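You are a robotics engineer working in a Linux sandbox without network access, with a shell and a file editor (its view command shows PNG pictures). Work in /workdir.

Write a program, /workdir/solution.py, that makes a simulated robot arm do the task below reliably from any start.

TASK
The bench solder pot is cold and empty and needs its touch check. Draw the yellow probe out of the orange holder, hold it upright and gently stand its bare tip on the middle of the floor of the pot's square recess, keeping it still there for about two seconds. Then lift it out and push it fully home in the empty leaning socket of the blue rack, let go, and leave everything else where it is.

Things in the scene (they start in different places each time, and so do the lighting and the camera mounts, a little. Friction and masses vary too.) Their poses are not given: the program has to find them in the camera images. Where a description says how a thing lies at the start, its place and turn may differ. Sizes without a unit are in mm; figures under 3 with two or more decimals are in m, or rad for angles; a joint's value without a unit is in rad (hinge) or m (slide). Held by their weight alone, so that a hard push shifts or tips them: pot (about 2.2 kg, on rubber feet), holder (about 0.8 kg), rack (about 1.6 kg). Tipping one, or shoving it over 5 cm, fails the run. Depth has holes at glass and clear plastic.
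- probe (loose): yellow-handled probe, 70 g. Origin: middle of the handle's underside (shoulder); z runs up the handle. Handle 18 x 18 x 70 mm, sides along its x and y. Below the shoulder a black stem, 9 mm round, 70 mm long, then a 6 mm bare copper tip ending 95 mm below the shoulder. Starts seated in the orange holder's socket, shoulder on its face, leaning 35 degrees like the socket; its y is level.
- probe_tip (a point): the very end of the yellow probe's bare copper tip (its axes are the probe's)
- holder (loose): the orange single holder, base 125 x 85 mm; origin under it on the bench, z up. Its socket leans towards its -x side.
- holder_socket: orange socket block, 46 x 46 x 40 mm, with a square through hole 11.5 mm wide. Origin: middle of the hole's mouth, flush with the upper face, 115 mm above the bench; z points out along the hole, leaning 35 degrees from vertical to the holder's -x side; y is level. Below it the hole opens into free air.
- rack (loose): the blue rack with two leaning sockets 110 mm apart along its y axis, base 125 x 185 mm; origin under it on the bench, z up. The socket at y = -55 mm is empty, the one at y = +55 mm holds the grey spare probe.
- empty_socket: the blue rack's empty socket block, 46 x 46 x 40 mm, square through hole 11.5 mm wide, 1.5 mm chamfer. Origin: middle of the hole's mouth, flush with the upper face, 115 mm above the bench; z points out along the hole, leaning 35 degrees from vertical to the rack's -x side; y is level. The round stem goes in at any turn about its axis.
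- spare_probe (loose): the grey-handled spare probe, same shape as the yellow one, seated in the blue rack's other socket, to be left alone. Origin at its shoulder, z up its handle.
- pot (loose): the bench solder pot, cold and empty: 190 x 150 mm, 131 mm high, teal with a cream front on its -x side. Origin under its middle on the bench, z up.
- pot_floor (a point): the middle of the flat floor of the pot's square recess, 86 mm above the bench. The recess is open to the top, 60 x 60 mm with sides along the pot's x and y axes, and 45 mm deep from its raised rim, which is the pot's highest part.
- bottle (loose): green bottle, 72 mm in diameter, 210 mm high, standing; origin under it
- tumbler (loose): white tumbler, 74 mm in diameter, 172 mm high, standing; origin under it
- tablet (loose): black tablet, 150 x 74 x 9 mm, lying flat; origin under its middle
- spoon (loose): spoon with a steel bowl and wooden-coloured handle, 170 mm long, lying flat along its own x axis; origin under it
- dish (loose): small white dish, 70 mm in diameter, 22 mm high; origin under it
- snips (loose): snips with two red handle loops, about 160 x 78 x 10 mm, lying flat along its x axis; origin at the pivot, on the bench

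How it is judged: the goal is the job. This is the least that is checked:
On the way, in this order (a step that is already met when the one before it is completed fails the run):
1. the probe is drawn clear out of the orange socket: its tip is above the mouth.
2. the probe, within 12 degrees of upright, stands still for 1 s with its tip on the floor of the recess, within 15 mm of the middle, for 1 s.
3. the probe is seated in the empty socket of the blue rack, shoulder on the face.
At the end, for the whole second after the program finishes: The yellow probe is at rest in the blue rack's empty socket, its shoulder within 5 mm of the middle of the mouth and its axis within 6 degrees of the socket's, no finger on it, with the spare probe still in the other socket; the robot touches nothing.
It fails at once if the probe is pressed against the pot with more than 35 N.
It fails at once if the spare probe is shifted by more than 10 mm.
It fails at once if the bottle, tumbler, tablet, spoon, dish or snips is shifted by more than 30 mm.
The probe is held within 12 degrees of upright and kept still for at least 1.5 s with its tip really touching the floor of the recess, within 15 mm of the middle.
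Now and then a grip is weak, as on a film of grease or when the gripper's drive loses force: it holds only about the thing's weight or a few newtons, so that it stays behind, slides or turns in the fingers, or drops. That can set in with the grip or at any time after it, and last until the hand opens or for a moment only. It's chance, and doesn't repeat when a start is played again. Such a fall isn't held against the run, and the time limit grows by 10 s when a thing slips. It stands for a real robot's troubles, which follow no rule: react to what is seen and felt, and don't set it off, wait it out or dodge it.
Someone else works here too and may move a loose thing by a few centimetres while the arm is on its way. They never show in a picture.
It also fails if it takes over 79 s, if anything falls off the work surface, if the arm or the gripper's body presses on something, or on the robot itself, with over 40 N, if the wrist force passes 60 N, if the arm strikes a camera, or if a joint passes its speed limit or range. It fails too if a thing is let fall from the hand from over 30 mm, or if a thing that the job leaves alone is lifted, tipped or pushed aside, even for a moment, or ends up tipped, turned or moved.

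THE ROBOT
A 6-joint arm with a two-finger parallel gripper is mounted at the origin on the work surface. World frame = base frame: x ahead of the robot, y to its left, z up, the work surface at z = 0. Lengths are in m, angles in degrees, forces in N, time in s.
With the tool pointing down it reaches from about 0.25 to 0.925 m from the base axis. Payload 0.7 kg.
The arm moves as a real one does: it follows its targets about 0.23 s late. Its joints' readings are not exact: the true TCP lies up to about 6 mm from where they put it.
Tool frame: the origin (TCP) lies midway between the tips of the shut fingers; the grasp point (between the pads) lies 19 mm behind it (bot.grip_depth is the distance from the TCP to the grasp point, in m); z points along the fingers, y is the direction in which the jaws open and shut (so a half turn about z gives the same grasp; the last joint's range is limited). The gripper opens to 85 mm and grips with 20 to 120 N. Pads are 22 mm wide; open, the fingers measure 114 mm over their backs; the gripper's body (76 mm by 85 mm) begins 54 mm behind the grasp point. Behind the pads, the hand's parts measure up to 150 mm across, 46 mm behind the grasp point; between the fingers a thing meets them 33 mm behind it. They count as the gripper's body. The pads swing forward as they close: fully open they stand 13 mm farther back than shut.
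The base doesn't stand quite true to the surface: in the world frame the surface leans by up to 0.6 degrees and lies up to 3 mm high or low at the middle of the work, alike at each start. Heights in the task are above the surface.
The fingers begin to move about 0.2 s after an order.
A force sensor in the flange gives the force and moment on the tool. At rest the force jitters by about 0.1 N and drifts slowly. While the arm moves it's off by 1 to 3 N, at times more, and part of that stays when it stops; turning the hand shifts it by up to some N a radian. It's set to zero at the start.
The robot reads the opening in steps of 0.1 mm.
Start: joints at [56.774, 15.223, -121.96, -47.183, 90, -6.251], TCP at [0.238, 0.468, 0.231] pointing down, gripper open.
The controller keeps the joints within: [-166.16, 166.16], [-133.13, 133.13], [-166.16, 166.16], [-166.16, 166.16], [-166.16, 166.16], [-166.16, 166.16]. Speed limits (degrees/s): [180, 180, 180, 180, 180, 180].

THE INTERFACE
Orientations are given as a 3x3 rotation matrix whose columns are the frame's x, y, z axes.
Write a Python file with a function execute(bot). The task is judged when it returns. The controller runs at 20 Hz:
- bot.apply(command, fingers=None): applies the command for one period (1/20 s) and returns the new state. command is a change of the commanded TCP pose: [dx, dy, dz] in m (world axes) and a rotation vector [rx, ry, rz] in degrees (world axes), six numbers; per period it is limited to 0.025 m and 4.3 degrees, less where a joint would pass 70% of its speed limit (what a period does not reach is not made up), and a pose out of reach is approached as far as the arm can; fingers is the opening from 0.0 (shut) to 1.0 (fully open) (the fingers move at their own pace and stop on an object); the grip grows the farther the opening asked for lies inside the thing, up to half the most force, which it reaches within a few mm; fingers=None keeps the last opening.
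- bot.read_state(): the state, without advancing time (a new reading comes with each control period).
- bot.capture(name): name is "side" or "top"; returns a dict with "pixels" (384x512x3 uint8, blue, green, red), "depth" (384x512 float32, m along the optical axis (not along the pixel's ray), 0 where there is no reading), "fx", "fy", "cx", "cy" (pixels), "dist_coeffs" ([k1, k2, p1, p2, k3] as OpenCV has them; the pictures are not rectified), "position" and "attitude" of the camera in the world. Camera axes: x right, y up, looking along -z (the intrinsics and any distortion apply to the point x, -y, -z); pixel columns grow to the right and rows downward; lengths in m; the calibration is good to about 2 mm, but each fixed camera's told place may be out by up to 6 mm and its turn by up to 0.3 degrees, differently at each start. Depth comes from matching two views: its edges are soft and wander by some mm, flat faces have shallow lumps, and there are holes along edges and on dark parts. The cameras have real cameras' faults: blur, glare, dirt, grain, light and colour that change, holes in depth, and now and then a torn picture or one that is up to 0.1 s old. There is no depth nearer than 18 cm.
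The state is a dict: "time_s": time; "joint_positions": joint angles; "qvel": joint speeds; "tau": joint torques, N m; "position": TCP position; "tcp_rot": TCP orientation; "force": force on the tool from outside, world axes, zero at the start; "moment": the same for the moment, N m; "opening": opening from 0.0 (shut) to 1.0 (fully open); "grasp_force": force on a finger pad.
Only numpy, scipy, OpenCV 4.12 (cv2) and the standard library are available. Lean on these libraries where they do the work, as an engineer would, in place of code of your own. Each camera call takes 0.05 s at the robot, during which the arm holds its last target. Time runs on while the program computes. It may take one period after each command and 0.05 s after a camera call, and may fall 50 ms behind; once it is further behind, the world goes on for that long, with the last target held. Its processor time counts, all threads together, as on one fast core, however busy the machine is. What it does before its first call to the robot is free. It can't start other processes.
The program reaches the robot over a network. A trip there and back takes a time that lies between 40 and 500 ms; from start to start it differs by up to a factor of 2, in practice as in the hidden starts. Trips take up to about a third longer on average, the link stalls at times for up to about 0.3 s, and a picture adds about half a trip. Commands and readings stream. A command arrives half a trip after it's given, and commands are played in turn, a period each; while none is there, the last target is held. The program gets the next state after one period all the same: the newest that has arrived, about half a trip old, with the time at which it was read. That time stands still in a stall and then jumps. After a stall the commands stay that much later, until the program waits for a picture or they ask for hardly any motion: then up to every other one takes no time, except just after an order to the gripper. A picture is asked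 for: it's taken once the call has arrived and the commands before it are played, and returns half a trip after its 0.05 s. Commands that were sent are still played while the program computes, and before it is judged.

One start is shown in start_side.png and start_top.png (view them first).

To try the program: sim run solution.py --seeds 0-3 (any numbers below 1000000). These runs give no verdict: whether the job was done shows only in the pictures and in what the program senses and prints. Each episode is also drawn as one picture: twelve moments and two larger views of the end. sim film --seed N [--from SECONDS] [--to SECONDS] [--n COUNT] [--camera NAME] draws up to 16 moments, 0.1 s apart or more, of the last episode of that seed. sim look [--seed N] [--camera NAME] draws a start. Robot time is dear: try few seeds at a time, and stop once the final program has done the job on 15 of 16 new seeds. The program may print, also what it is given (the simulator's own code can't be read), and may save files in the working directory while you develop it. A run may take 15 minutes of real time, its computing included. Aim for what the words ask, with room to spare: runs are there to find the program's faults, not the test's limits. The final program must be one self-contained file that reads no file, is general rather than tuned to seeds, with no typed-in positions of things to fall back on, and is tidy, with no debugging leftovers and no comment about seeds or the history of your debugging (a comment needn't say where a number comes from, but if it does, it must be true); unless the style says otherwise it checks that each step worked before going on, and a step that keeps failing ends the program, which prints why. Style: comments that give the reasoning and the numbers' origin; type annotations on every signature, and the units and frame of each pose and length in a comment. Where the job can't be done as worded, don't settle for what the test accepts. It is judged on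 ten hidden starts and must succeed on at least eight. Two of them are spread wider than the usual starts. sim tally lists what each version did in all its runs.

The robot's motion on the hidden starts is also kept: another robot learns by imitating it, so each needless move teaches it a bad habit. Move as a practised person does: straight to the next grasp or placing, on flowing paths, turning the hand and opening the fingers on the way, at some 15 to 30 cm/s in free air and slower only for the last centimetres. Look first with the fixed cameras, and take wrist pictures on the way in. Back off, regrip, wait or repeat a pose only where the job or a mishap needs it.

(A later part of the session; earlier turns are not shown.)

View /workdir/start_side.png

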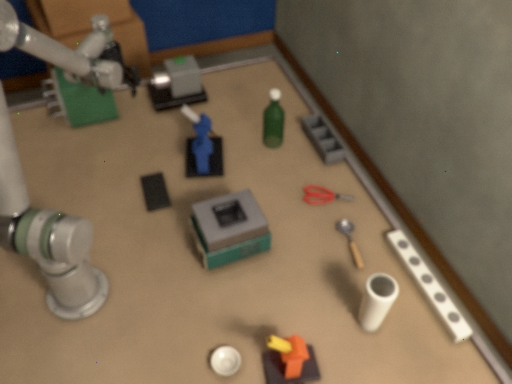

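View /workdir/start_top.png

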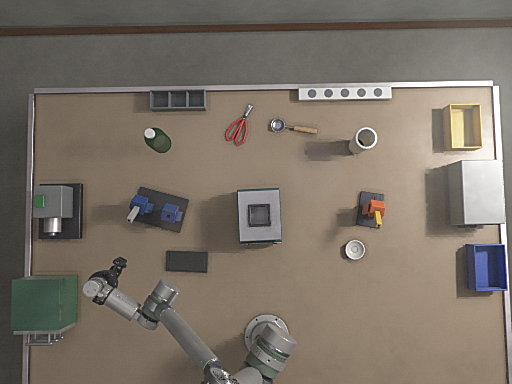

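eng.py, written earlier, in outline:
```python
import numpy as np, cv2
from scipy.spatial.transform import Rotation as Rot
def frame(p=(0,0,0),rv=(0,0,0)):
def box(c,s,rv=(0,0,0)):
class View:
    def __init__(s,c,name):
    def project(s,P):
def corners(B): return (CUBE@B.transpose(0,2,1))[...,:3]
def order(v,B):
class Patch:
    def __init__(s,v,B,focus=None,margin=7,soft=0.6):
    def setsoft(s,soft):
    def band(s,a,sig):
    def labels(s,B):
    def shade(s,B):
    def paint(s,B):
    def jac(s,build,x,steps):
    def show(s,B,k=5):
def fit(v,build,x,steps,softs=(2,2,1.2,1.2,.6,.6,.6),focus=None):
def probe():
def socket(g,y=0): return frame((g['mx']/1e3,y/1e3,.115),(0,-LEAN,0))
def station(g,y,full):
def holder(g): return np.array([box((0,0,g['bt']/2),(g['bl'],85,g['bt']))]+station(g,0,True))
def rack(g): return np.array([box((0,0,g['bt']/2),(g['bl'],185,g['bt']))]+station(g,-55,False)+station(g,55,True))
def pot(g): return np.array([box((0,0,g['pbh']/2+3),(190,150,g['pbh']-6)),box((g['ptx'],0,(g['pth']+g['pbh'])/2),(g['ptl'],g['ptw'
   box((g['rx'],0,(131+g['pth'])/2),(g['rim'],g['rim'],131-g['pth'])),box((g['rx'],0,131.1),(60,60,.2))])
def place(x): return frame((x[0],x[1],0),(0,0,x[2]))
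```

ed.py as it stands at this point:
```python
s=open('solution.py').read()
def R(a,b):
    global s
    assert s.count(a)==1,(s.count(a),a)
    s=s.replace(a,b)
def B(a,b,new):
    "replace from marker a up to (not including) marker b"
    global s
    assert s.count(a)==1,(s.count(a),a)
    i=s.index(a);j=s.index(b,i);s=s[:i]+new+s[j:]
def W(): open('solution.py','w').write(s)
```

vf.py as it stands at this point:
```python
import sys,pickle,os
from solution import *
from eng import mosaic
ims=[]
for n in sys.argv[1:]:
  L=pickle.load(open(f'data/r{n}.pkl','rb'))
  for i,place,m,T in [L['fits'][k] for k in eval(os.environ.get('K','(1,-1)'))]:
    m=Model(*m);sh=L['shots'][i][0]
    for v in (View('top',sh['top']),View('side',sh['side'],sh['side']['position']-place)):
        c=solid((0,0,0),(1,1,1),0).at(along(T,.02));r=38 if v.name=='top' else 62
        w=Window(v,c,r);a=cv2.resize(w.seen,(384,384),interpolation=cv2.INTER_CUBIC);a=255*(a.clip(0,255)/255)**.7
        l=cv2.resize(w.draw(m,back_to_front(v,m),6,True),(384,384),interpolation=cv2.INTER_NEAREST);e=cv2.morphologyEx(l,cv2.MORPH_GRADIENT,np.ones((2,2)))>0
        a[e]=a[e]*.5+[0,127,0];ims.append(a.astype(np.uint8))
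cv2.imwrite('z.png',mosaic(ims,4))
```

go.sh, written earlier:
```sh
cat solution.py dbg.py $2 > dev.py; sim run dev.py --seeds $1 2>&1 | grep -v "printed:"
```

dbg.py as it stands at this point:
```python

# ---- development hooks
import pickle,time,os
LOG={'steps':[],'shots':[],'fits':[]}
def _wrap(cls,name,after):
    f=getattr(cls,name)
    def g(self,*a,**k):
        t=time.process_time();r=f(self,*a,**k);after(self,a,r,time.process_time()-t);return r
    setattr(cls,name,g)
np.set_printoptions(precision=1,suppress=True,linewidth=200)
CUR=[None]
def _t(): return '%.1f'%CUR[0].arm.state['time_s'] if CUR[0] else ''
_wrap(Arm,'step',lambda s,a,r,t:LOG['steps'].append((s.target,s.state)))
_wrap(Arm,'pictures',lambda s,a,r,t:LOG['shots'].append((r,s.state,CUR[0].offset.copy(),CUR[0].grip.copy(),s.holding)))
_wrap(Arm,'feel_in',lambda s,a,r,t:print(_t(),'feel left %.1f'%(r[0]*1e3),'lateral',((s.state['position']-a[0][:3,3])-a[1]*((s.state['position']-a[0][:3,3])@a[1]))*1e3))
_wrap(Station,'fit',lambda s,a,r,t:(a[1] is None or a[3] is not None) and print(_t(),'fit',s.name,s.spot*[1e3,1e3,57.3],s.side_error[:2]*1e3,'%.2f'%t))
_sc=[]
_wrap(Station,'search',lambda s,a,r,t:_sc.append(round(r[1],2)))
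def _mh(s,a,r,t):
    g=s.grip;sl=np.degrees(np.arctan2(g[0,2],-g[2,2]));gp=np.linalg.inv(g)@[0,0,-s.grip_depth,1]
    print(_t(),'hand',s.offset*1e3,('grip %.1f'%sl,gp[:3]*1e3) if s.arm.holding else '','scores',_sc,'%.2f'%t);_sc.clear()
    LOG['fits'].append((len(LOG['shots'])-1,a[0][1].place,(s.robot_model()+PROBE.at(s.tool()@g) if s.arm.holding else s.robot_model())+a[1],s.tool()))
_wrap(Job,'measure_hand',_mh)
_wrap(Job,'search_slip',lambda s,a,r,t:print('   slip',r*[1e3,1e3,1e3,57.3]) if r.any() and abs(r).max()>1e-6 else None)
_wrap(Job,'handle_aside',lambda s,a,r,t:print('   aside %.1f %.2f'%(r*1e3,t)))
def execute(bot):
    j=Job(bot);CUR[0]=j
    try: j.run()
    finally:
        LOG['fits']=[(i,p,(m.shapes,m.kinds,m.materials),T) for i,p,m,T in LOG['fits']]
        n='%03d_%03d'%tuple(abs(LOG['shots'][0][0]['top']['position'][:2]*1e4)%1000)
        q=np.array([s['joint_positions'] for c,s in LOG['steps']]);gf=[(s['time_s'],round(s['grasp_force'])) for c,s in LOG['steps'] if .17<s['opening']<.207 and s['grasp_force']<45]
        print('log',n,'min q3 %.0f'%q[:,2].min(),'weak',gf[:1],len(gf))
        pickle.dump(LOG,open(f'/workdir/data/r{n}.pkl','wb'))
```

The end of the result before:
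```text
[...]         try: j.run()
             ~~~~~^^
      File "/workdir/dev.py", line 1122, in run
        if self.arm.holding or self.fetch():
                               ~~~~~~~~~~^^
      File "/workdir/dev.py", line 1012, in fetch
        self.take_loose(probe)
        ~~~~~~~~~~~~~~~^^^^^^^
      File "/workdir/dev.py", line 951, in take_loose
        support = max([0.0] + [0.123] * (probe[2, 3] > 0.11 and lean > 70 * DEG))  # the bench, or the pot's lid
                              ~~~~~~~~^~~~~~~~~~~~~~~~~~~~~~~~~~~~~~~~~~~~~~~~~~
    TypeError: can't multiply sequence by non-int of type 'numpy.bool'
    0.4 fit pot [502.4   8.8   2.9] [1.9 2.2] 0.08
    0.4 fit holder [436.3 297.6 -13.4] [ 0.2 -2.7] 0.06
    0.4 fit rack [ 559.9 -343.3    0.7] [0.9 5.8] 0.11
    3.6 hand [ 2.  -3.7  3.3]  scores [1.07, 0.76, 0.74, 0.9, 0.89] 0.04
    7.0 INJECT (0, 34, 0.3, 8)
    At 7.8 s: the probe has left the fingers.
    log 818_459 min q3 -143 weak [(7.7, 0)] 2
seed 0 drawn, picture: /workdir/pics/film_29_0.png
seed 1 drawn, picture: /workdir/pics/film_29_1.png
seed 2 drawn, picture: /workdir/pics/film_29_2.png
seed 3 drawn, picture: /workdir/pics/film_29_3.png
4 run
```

```bash
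cd /workdir; wc -l solution.py; cat > vl.py <<'E'
import sys
exec(open('solution.py').read()+open('dbg.py').read())
from eng import mosaic
class Bot:
    grip_depth=.0187
    def read_state(s):return s.st
ims=[]
for n in sys.argv[1:]:
    n,k=(n.split(':')+['-1'])[:2]
    L=pickle.load(open(f'data/r{n}.pkl','rb'));b=Bot();b.st=L['shots'][0][1];j=Job(b)
    j.holder,j.pot,j.rack=j.stations=survey(L['shots'][0][0])
    sh,j.arm.state,j.offset=L['shots'][int(k)][:3];t=time.process_time()
    for s in j.stations:s.track(sh,j.robot_model())
    V=j.pot.views(sh);P=find_loose_probe(V,j.robot_model(),join(o.placed() for o in j.stations))
    print(n,P is not None and (P[:3,3]*1e3,np.degrees(np.arccos(P[2,2]))),time.process_time()-t)
    if P is None:P=frame((.5,0,0))
    m=PROBE.at(P)
    for v in V:
        w=Window(v,solid((0,0,0),(1,1,1),0).at(P),48);a=cv2.resize(w.seen,(384,384),interpolation=cv2.INTER_CUBIC);a=255*(a.clip(0,255)/255)**.7
        l=cv2.resize(w.draw(m,back_to_front(v,m),6,True),(384,384),interpolation=cv2.INTER_NEAREST);e=cv2.morphologyEx(l,cv2.MORPH_GRADIENT,np.ones((2,2)))>0
        a[e]=a[e]*.5+[0,127,0];ims.append(a.astype(np.uint8))
cv2.imwrite('z.png',mosaic(ims,4))
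E
OMP_NUM_THREADS=1 python3 vl.py 573_457 688_627 818_459 | grep -v fit
```

View /workdir/z.png

```text
1134 solution.py
573_457 (array([408. , 256.6,  11.8]), np.float64(90.08572353741137)) 0.38682128700000007
688_627 (array([ 290.3, -182.3,   10.8]), np.float64(87.19840075387428)) 0.40220480999999997
818_459 (array([251.1,  14.5,  10.9]), np.float64(86.57069907801088)) 0.6015550540000003
```

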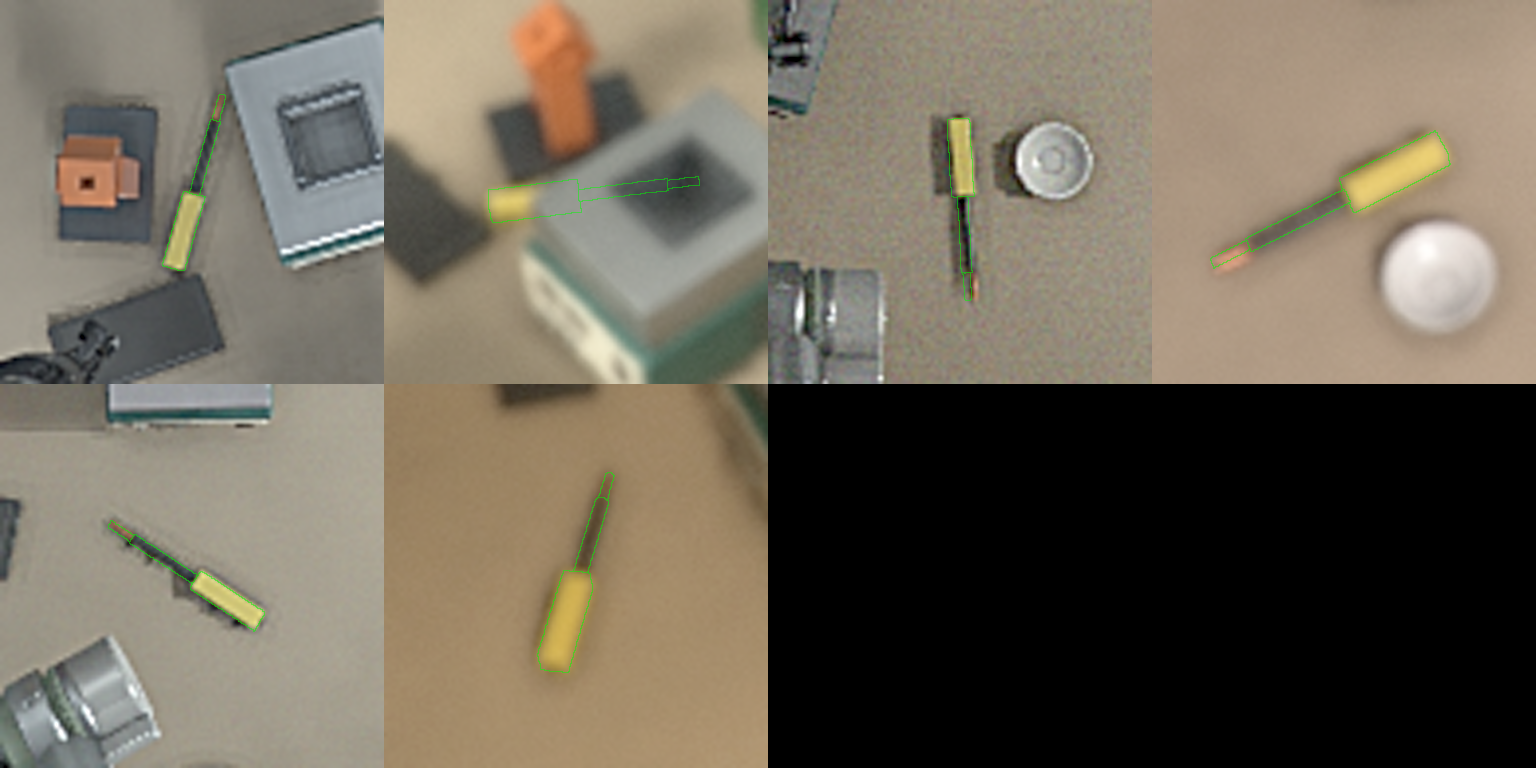

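```bash
cd /workdir; python3 - <<'E'
from ed import *
B("    def take_loose","    def let_go",'''    def take_loose(self, probe: Array) -> None:
        """Grasp a dropped probe, with the hand slanted towards its handle's end so that it can be stood up again."""
        arm, up = self.arm, np.array([0.0, 0.0, 1.0])
        scenery = join(station.placed() for station in self.stations)
        lean = angle_between(probe[:3, 2], up)
        # The hand's tilt from upright and its roll about the probe, the most convenient first.
        for roll, tilt, flipped in grid(np.array([0, 15, -15]) * DEG, np.array([35, 20, 5, -10]) * DEG, (0, 1)):
            rolled = probe @ frame(turn=(0, 0, roll))
            tool = rolled @ np.linalg.inv(self.grip_for(max(lean - tilt, 10 * DEG), 38 * MM, bool(flipped)))
            stops = [shifted(tool, rise * up) for rise in (0.12, 0.06, 0.035, 0.015)]
            if (self.usable((shifted(stop, -self.offset) for stop in stops + [tool]), 157 * DEG)
                    and not any(hand_model(OPEN).at(stop).touches(scenery) for stop in stops)):
                break
        else:
            raise Mishap("the dropped probe lies where the hand cannot get at it")
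        self.travel([(shifted(stops[0], -self.offset), CRUISE), (shifted(stops[1], -self.offset), NEAR)], OPEN)
        self.measure_hand(self.pot.views(arm.pictures()), scenery + PROBE.at(probe))
        self.note_exit(up, max(0.1, 0.17 - along(probe, -PROBE_LENGTH)[2, 3]), shifted(tool, -self.offset))
        # The fingertips meet the bench first; they then need 3 mm of room to swing forward as they shut.
        left, _ = arm.feel_in(shifted(tool, -self.offset), up, PICK_SPEEDS, PICK_FORCES, 0.0)
        if left > 0:
            arm.follow([(shifted(arm.target, 4.5 * MM * up), NEAR)])
        self.shut_on(rolled)

    def shut_on(self, probe: Array) -> None:
        """Shut the fingers on the handle of a probe at a world pose (m), and check that they hold it."""
        arm = self.arm
        if not arm.wait(lambda: arm.state["grasp_force"] > 40, 1.2, 0.0) and arm.state["opening"] > 0.17:
            arm.wait(lambda: arm.state["opening"] > 0.3, 1.0, 0.35)  # the drive is weak: open and shut anew
            arm.wait(lambda: arm.state["grasp_force"] > 40, 1.2, 0.0)
        if not 0.17 < arm.state["opening"] < 0.26:
            self.let_go()
            raise Mishap("the fingers did not close on the handle")
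        self.grip, arm.holding = np.linalg.inv(self.tool()) @ probe, True
        self.grip[1, 3] = 0.0  # the pads centre it

''')
R("""        self.grasp(probe, grip, probe[:3, 2])
""","""        goal, back = self.command_for(probe, grip), probe[:3, 2]
        self.note_exit(back, HOVER, goal)
        # The hand lines up before the fingertips pass the handle's end.
        level = max((self.arm.target[:3, 3] - goal[:3, 3]) @ back - 0.01, HOVER - 0.01)
        self.arm.follow([(shifted(goal, level * back), NEAR), (shifted(goal, 0.012 * back), 0.12), (goal, 0.06)])
        self.shut_on(probe)
""")
R("""                raise Mishap("nothing was felt where the contact should be")
""","""                return -np.inf, float(zero @ axis)
""")
R("contact (m), and the sensor's","contact (m; minus infinity if there is none up to overrun past the goal), and the sensor's")
R("""        if left > 10 * MM:
            raise Mishap("the tip met something above the pot's floor")""","""        if abs(left) > 16 * MM:
            raise Mishap("the tip did not meet the pot's floor where it should be")""")
R("""        if left > 6 * MM:
            raise Mishap(f"the probe stuck {left / MM:.0f} mm short of home")""","""        if not -np.inf < left < 7 * MM:
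            raise Mishap("the probe stuck short of home" if left > 0 else "the socket's face was not felt")""")
R("SEAT_SPEEDS =","PICK_SPEEDS = np.array([(16 * MM, 0.012), (40 * MM, 0.12)])\nPICK_FORCES = np.array([(20 * MM, 2.5), (24 * MM, 4.0)])\nSEAT_SPEEDS =")
R("if resisted >= (3 if reached < 6 * MM else 20):","if resisted >= (3 if reached < 20 * MM else 20):")
W()
E
bash go.sh 1-3 i1.py | grep -vE "coarse|fit "
```

```text
seed 1: ran (54.05 s, 3.12 s of it while the program computed)
  peaks (forces smoothed over 0.04 s; joint_speed as a share of its limit): {'wrist_N': 23.27, 'joint_speed': 0.49}
    3.7 hand [-3.6  9.4  9. ]  scores [0.74, 0.63, 0.43, 0.7, 0.7] 0.04
    7.0 INJECT (0, 32, 0.3, 8)
    At 7.8 s: the probe has left the fingers.
    15.0 hand [-3.9 10.4  7.9]  scores [0.55, 0.55, 0.5, 0.5, 0.54, 0.54, 0.5, 0.5] 0.05
    16.4 feel left 16.3 lateral [0.3 0.1 0. ]
       slip [-0.  0.  0. -3.]
       gain -1.1985779 [-0.3  0.3  1.1 -1.3]
    22.0 hand [-4.   9.4  1.7] ('grip -68.8', array([19.8,  0.2, 37.8])) scores [0.45, 0.45] 0.22
       aside -2.4 0.01
    24.3 feel left 0.8 lateral [ 0.2 -0.6  0. ]
       aside -2.0 0.01
    30.2 hand [-3.8 11.   2. ] ('grip -69.5', array([19.2,  0.1, 38.1])) scores [0.46, 0.46] 0.18
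    32.6 feel left 94.3 lateral [ 0.3 -0.5  0.2]
    At 32.6 s: the probe stuck short of home.
    34.2 hand [-4.3 10.6  2.1] ('grip -69.7', array([19.1,  0. , 37.9])) scores [0.42, 0.42] 0.27
    36.6 feel left 95.3 lateral [ 1.2 -0.1  0.9]
    At 36.6 s: the probe stuck short of home.
    38.2 hand [-4.4 10.7  2. ] ('grip -69.6', array([19. , -0. , 37.7])) scores [0.43, 0.43] 0.25
    40.7 feel left 94.2 lateral [ 1.2 -0.1  0.8]
    At 40.7 s: the probe stuck short of home.
    42.3 hand [-4.4 10.6  2.1] ('grip -69.6', array([18.9, -0.1, 37.6])) scores [0.42, 0.42] 0.26
    44.7 feel left 95.4 lateral [ 1.3 -0.2  0.9]
    At 44.7 s: the probe stuck short of home.
    46.3 hand [-4.  10.7  1.9] ('grip -69.7', array([19.2, -0.2, 37.3])) scores [0.43, 0.43] 0.26
    48.7 feel left 94.1 lateral [ 1.2 -0.1  0.8]
    At 48.7 s: the probe stuck short of home.
    50.3 hand [-4.  10.6  1.7] ('grip -69.6', array([19.3, -0.2, 37.1])) scores [0.42, 0.42] 0.27
    52.7 feel left 95.5 lateral [ 1.3 -0.1  0.9]
    At 52.7 s: the probe stuck short of home.
    Giving up after 7 mishaps; the last one is named above.
    log 573_457 min q3 -152 weak [(7.7583, 0)] 2
seed 2: stopped at 26.56 s: the force at the wrist passed 60 N (26.56 s, 1.16 s of it while the program computed)
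  peaks (forces smoothed over 0.04 s; joint_speed as a share of its limit): {'wrist_N': 60.61, 'joint_speed': 0.38}
    3.6 hand [9.2 2.  3.1]  scores [0.86, 0.67, 0.76, 0.81, 0.81] 0.05
       slip [-4.5  0.   7.2  3. ]
       gain 0.5988159 [ 0.1 -0.   5.3 -0.5]
    9.0 hand [8.3 0.2 3.1] ('grip -9.2', array([ 0.6,  0.1, 46.9])) scores [0.59, 0.59] 0.22
       aside -1.6 0.01
    11.2 feel left 2.1 lateral [ 0.5 -0.1  0. ]
       aside -1.8 0.01
    14.5 INJECT (1, 25, 0.3, 8)
    At 15.3 s: the probe has left the fingers.
    24.6 hand [ 8.4 -0.2  2.1]  scores [0.64, 0.64, 0.87, 0.87, 0.64, 0.64, 0.87, 0.87] 0.04
    26.4 feel left 12.4 lateral [-0.  -0.1  0. ]
    log 688_627 min q3 -134 weak [(15.2833, 0)] 1
seed 3: ran (63.43 s, 3.71 s of it while the program computed)
  peaks (forces smoothed over 0.04 s; joint_speed as a share of its limit): {'wrist_N': 12.51, 'joint_speed': 0.46}; upsets: ['pot was moved 25 mm at 8.1 s']
    3.6 hand [ 2.  -3.5  3. ]  scores [1.07, 0.76, 0.74, 0.9, 0.9] 0.04
    6.9 INJECT (0, 34, 0.3, 8)
    At 7.8 s: the probe has left the fingers.
    15.1 hand [ 1.9 -6.4  3.2]  scores [0.73, 0.73, 0.84, 0.84, 0.73, 0.73, 0.85, 0.85] 0.05
    16.1 feel left 18.4 lateral [-1.5 -1.3  0. ]
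    At 17.4 s: the fingers did not close on the handle.
    25.3 hand [ 2.1 -6.5  3.6]  scores [0.71, 0.71, 0.84, 0.84, 0.7, 0.7, 0.85, 0.85] 0.05
    26.3 feel left 19.6 lateral [-2.3  1.2  0. ]
    At 27.7 s: the fingers did not close on the handle.
    35.7 hand [ 2.3 -6.5  4. ]  scores [0.71, 0.71, 0.84, 0.84, 0.71, 0.71, 0.85, 0.85] 0.05
    36.8 feel left 16.6 lateral [-1.2  0.6  0. ]
       slip [10.7 -0.   6.3 -6. ]
       gain 1.0131836 [4.2 0.3 4.3 3.4]
    42.3 hand [ 0.9 -5.8  1.9] ('grip -53.6', array([22. ,  0.5, 40.7])) scores [0.62, 0.22, 0.62] 0.36
       slip [-8.4  0.  -3.3 15. ]
       gain -5.1764984 [-0.8  0.1 -0.   6.2]
    43.9 hand [ 1.6 -5.7  1.1] ('grip -54.4', array([22.3,  0.6, 41.4])) scores [0.63, 0.63] 0.31
       aside -1.6 0.01
    46.7 feel left -0.7 lateral [0.  0.2 0. ]
       aside -0.2 0.01
       slip [15.  -0.  14.7 -9. ]
       gain -4.0619354 [ 5.3 -0.3  8.9 -7.2]
    52.4 hand [ 0.7 -6.2  0.9] ('grip -54.5', array([23.5,  0.7, 41.2])) scores [0.81, 0.8] 0.49
    57.1 feel left 0.3 lateral [ 0.5 -0.3  0.3]
    At 58.9 s: the probe is not seen in the rack.
    Done: the pot's floor was touched and the probe is home in the rack.
    log 818_459 min q3 -157 weak [(8.1917, 0)] 2
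seed 1 drawn, picture: /workdir/pics/film_32_1.png
seed 2 drawn, picture: /workdir/pics/film_32_2.png
seed 3 drawn, picture: /workdir/pics/film_32_3.png
3 run
```

```bash
cd /workdir; cat > pr.py <<'E'
import sys,pickle,numpy as np
np.set_printoptions(precision=1,suppress=True,linewidth=200)
for c,s in pickle.load(open(f'data/r{sys.argv[1]}.pkl','rb'))['steps']:
    if float(sys.argv[2])<s['time_s']<float(sys.argv[3]):print('%.2f'%s['time_s'],c[:3,3]*1e3,s['position']*1e3,s['force'],'%.3f %.0f'%(s['opening'],s['grasp_force']),s['tcp_rot'][:,2].round(2)*10,s['joint_positions'].round())
E
python3 pr.py 688_627 25.6 27; python3 pr.py 573_457 15.9 17.6; sim film --seed 2 --from 22 --to 26.5 --n 4; K="(1,-1)" python3 vf.py 573_457 818_459
```

View /workdir/z.png

View /workdir/pics/film_32_2.png

```text
25.62 [ 325.6 -179.     5.9] [ 325.8 -178.7   12.4] [-1.3  2.3  0.1] 0.550 0 [-5.7  0.4 -8.2] [ -29.   38. -132.  -48.   76.  159.]
25.67 [ 325.6 -179.     5.3] [ 325.8 -178.7   11.3] [-1.   2.3  0.3] 0.550 0 [-5.7  0.4 -8.2] [ -29.   38. -132.  -48.   76.  159.]
25.71 [ 325.6 -179.     4.7] [ 325.8 -178.7   10.5] [-1.2  2.2  0.3] 0.550 0 [-5.7  0.4 -8.2] [ -29.   38. -132.  -48.   76.  159.]
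25.77 [ 325.6 -179.     4.1] [ 325.8 -178.7    9.5] [-0.9  2.3  0.2] 0.550 0 [-5.7  0.4 -8.2] [ -29.   39. -132.  -48.   76.  159.]
25.82 [ 325.6 -179.     3.5] [ 325.8 -178.7    8.8] [-0.8  2.5  0. ] 0.550 0 [-5.7  0.4 -8.2] [ -29.   39. -132.  -49.   76.  159.]
25.86 [ 325.6 -179.     2.9] [ 325.8 -178.8    8.3] [-0.9  2.2  0. ] 0.550 0 [-5.7  0.4 -8.2] [ -29.   39. -132.  -49.   76.  159.]
25.91 [ 325.6 -179.     2.3] [ 325.8 -178.8    7.6] [-0.8  2.2  0. ] 0.550 0 [-5.7  0.4 -8.2] [ -29.   39. -132.  -49.   76.  159.]
25.96 [ 325.6 -179.     1.7] [ 325.9 -178.8    7. ] [-0.8  2.3  0.5] 0.550 0 [-5.7  0.4 -8.2] [ -29.   39. -132.  -49.   76.  159.]
26.02 [ 325.6 -179.     1.1] [ 325.8 -178.8    6.2] [-0.8  2.3  0.7] 0.550 0 [-5.7  0.4 -8.2] [ -29.   39. -132.  -49.   76.  159.]
26.06 [ 325.6 -179.     0.5] [ 325.8 -178.8    5.7] [-0.9  2.6  0.3] 0.550 0 [-5.7  0.4 -8.2] [ -29.   39. -132.  -49.   76.  159.]
26.12 [ 325.6 -179.    -0.1] [ 325.8 -178.7    5. ] [-0.9  1.9  0.4] 0.550 0 [-5.7  0.4 -8.2] [ -29.   39. -132.  -49.   76.  159.]
26.17 [ 325.6 -179.    -0.7] [ 325.8 -178.7    4.4] [-0.8  1.9  0.1] 0.550 0 [-5.7  0.4 -8.2] [ -29.   39. -132.  -49.   76.  159.]
26.22 [ 325.6 -179.    -1.3] [ 325.8 -178.7    3.8] [-1.1  2.3  0.3] 0.550 0 [-5.7  0.4 -8.2] [ -29.   40. -132.  -49.   76.  159.]
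26.26 [ 325.6 -179.    -1.9] [ 325.8 -178.7    3.3] [-1.2  2.   0.1] 0.550 0 [-5.7  0.4 -8.2] [ -29.   40. -132.  -50.   76.  159.]
26.31 [ 325.6 -179.    -2.5] [ 325.8 -178.8    2.8] [-2.6  4.7 15.2] 0.550 8 [-5.7  0.4 -8.2] [ -29.   40. -132.  -50.   76.  159.]
26.37 [ 325.6 -178.9    2.6] [ 325.9 -178.8    2.6] [-4.2  7.8 28.1] 0.550 14 [-5.7  0.4 -8.2] [ -29.   40. -132.  -50.   76.  159.]
26.41 [ 325.5 -178.8    3.7] [ 325.9 -178.9    2.5] [-5.   9.3 35. ] 0.550 18 [-5.7  0.4 -8.2] [ -29.   40. -132.  -50.   76.  159.]
26.47 [ 325.5 -178.8    3.8] [ 325.9 -178.9    2.4] [-6.3 12.  47.3] 0.550 24 [-5.7  0.4 -8.2] [ -29.   40. -132.  -50.   76.  159.]
26.51 [ 325.5 -178.8    4.1] [ 325.9 -178.9    2.3] [-7.3 13.9 55.7] 0.550 28 [-5.7  0.4 -8.2] [ -29.   40. -132.  -50.   76.  159.]
15.91 [377.2 277.7   2.5] [377.3 277.7  11.2] [-7.7  0.7 -2.3] 0.550 0 [ 4.   1.3 -9.1] [  32.   70. -147. -151.   84.   50.]
15.97 [377.2 277.7   1.9] [377.3 277.8   9.2] [-7.7  0.2 -1.8] 0.550 0 [ 4.   1.3 -9.1] [  32.   70. -147. -151.   84.   50.]
16.01 [377.2 277.7   1.3] [377.4 277.8   7.9] [-7.7 -0.2 -1.8] 0.550 0 [ 4.   1.3 -9.1] [  32.   70. -147. -151.   84.   50.]
16.06 [377.2 277.7   0.7] [377.4 277.9   6.7] [-7.7 -0.3 -2.2] 0.550 0 [ 4.   1.3 -9.1] [  32.   71. -147. -152.   84.   50.]
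16.11 [377.2 277.7   0.1] [377.4 277.9   5.7] [-7.8 -0.5 -1.8] 0.550 0 [ 4.   1.3 -9.1] [  32.   71. -147. -152.   84.   50.]
16.16 [377.2 277.7  -0.5] [377.4 277.9   4.8] [-7.6  0.2 -2. ] 0.550 0 [ 4.   1.3 -9.1] [  32.   71. -146. -152.   84.   50.]
16.21 [377.2 277.7  -1.1] [377.4 277.9   4.1] [-7.9 -0.1 -1.1] 0.550 1 [ 4.   1.3 -9.1] [  32.   71. -146. -152.   84.   50.]
16.27 [377.2 277.7  -1.7] [377.5 278.    3.7] [-10.2  -0.8   3.9] 0.550 3 [ 4.   1.4 -9.1] [  32.   71. -146. -152.   84.   50.]
16.32 [377.1 277.6   2.5] [377.6 278.    3.6] [-11.6  -1.6   8. ] 0.550 5 [ 4.   1.4 -9.1] [  32.   71. -146. -152.   84.   50.]
16.37 [377.  277.6   2.8] [377.6 278.    3.5] [-13.6  -3.   11.5] 0.550 7 [ 4.   1.4 -9.1] [  32.   71. -146. -152.   84.   50.]
16.41 [377.  277.6   2.9] [377.6 278.    3.4] [-15.1  -3.8  14.7] 0.550 8 [ 4.   1.4 -9.1] [  32.   72. -146. -152.   84.   50.]
16.46 [377.  277.6   3.2] [377.6 278.    3.3] [-16.9  -4.7  18.1] 0.550 10 [ 4.   1.4 -9. ] [  32.   72. -146. -153.   84.   50.]
16.52 [377.  277.6   3.8] [377.6 278.    3.3] [-17.4  -4.8  18.6] 0.550 10 [ 4.   1.4 -9. ] [  32.   72. -146. -153.   84.   50.]
16.57 [377.  277.6   4.6] [377.6 278.    3.3] [-17.5  -4.8  18.7] 0.550 10 [ 4.   1.4 -9. ] [  32.   72. -146. -153.   84.   50.]
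16.61 [377.  277.6   5.5] [377.6 278.    3.3] [-17.4  -4.8  18.8] 0.550 10 [ 4.   1.4 -9. ] [  32.   72. -146. -153.   84.   50.]
16.67 [377.  277.6   6.3] [377.7 278.    3.3] [-17.4  -4.9  17.9] 0.550 10 [ 4.   1.4 -9. ] [  32.   72. -146. -153.   84.   50.]
16.72 [377.  277.6   6.9] [377.7 278.1   3.5] [-17.4  -4.8  14.6] 0.550 8 [ 4.   1.4 -9. ] [  32.   72. -146. -153.   84.   50.]
16.76 [377.  277.6   7.2] [377.7 278.1   3.5] [-17.2  -4.9  12.4] 0.550 7 [ 4.   1.4 -9. ] [  32.   72. -146. -152.   84.   50.]
16.81 [377.  277.6   7.3] [377.8 278.1   3.6] [-16.9  -4.6   9.2] 0.550 6 [ 4.   1.4 -9.1] [  32.   71. -146. -152.   84.   50.]
16.87 [377.  277.6   7.3] [377.9 278.2   3.8] [-12.4  -2.7   3.7] 0.550 3 [ 4.   1.4 -9.1] [  32.   71. -146. -152.   84.   50.]
16.92 [377.  277.6   7.3] [378.  278.3   4.1] [-9.  -0.9 -0.3] 0.550 1 [ 4.   1.4 -9.1] [  32.   71. -146. -152.   84.   50.]
16.97 [377.  277.6   7.3] [378.2 278.4   4.4] [-7.9 -0.2 -1.9] 0.550 0 [ 4.   1.4 -9.1] [  32.   71. -146. -152.   84.   50.]
17.01 [377.  277.6   7.3] [378.2 278.4   4.8] [-7.7  0.1 -2.2] 0.550 0 [ 4.   1.4 -9.1] [  32.   71. -146. -152.   84.   50.]
17.06 [377.  277.6   7.3] [378.1 278.3   5.4] [-7.7 -0.1 -2. ] 0.550 0 [ 4.   1.4 -9.1] [  32.   71. -146. -152.   84.   50.]
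17.11 [377.  277.6   7.3] [377.9 278.3   6. ] [-7.6  0.2 -2.2] 0.534 0 [ 4.   1.4 -9.1] [  32.   71. -146. -152.   84.   50.]
17.16 [377.  277.6   7.3] [377.7 278.2   6.5] [-7.5  0.6 -2.1] 0.453 0 [ 4.   1.4 -9.1] [  32.   71. -147. -152.   84.   50.]
17.22 [377.  277.6   7.3] [377.6 278.    6.8] [-8.4 -3.5 -3.1] 0.351 2 [ 4.   1.4 -9.1] [  32.   71. -147. -152.   84.   50.]
17.27 [377.  277.6   7.3] [377.4 277.9   7. ] [-7.4 -1.1 -2.9] 0.263 1 [ 4.   1.3 -9.1] [  32.   71. -147. -152.   84.   50.]
17.32 [377.  277.6   7.3] [377.4 278.    7.4] [-7.6  0.4 -0.5] 0.199 54 [ 4.   1.4 -9.1] [  32.   71. -147. -152.   85.   50.]
17.37 [377.  277.6   7.4] [377.4 278.1   7.6] [-7.4 -0.1 -2.5] 0.198 54 [ 4.   1.4 -9.1] [  32.   71. -147. -152.   85.   50.]
17.41 [377.  277.6   8.1] [377.4 278.    7.7] [-7.6  0.1 -2.9] 0.198 54 [ 4.   1.4 -9.1] [  32.   71. -147. -152.   85.   50.]
17.46 [377.  277.6   9.7] [377.4 278.    7.8] [-7.1  0.2 -2.5] 0.198 54 [ 4.   1.4 -9.1] [  32.   71. -147. -152.   85.   50.]
17.51 [377.  277.6  12.7] [377.4 278.    7.7] [-7.1  0.4 -2.9] 0.198 54 [ 4.   1.4 -9.1] [  32.   71. -147. -152.   85.   50.]
17.57 [377.  277.6  17.2] [377.3 278.    7.8] [-7.2  0.6 -2.8] 0.198 54 [ 4.   1.4 -9.1] [  32.   70. -147. -151.   85.   50.]
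picture: /workdir/pics/part_0_2.png
```

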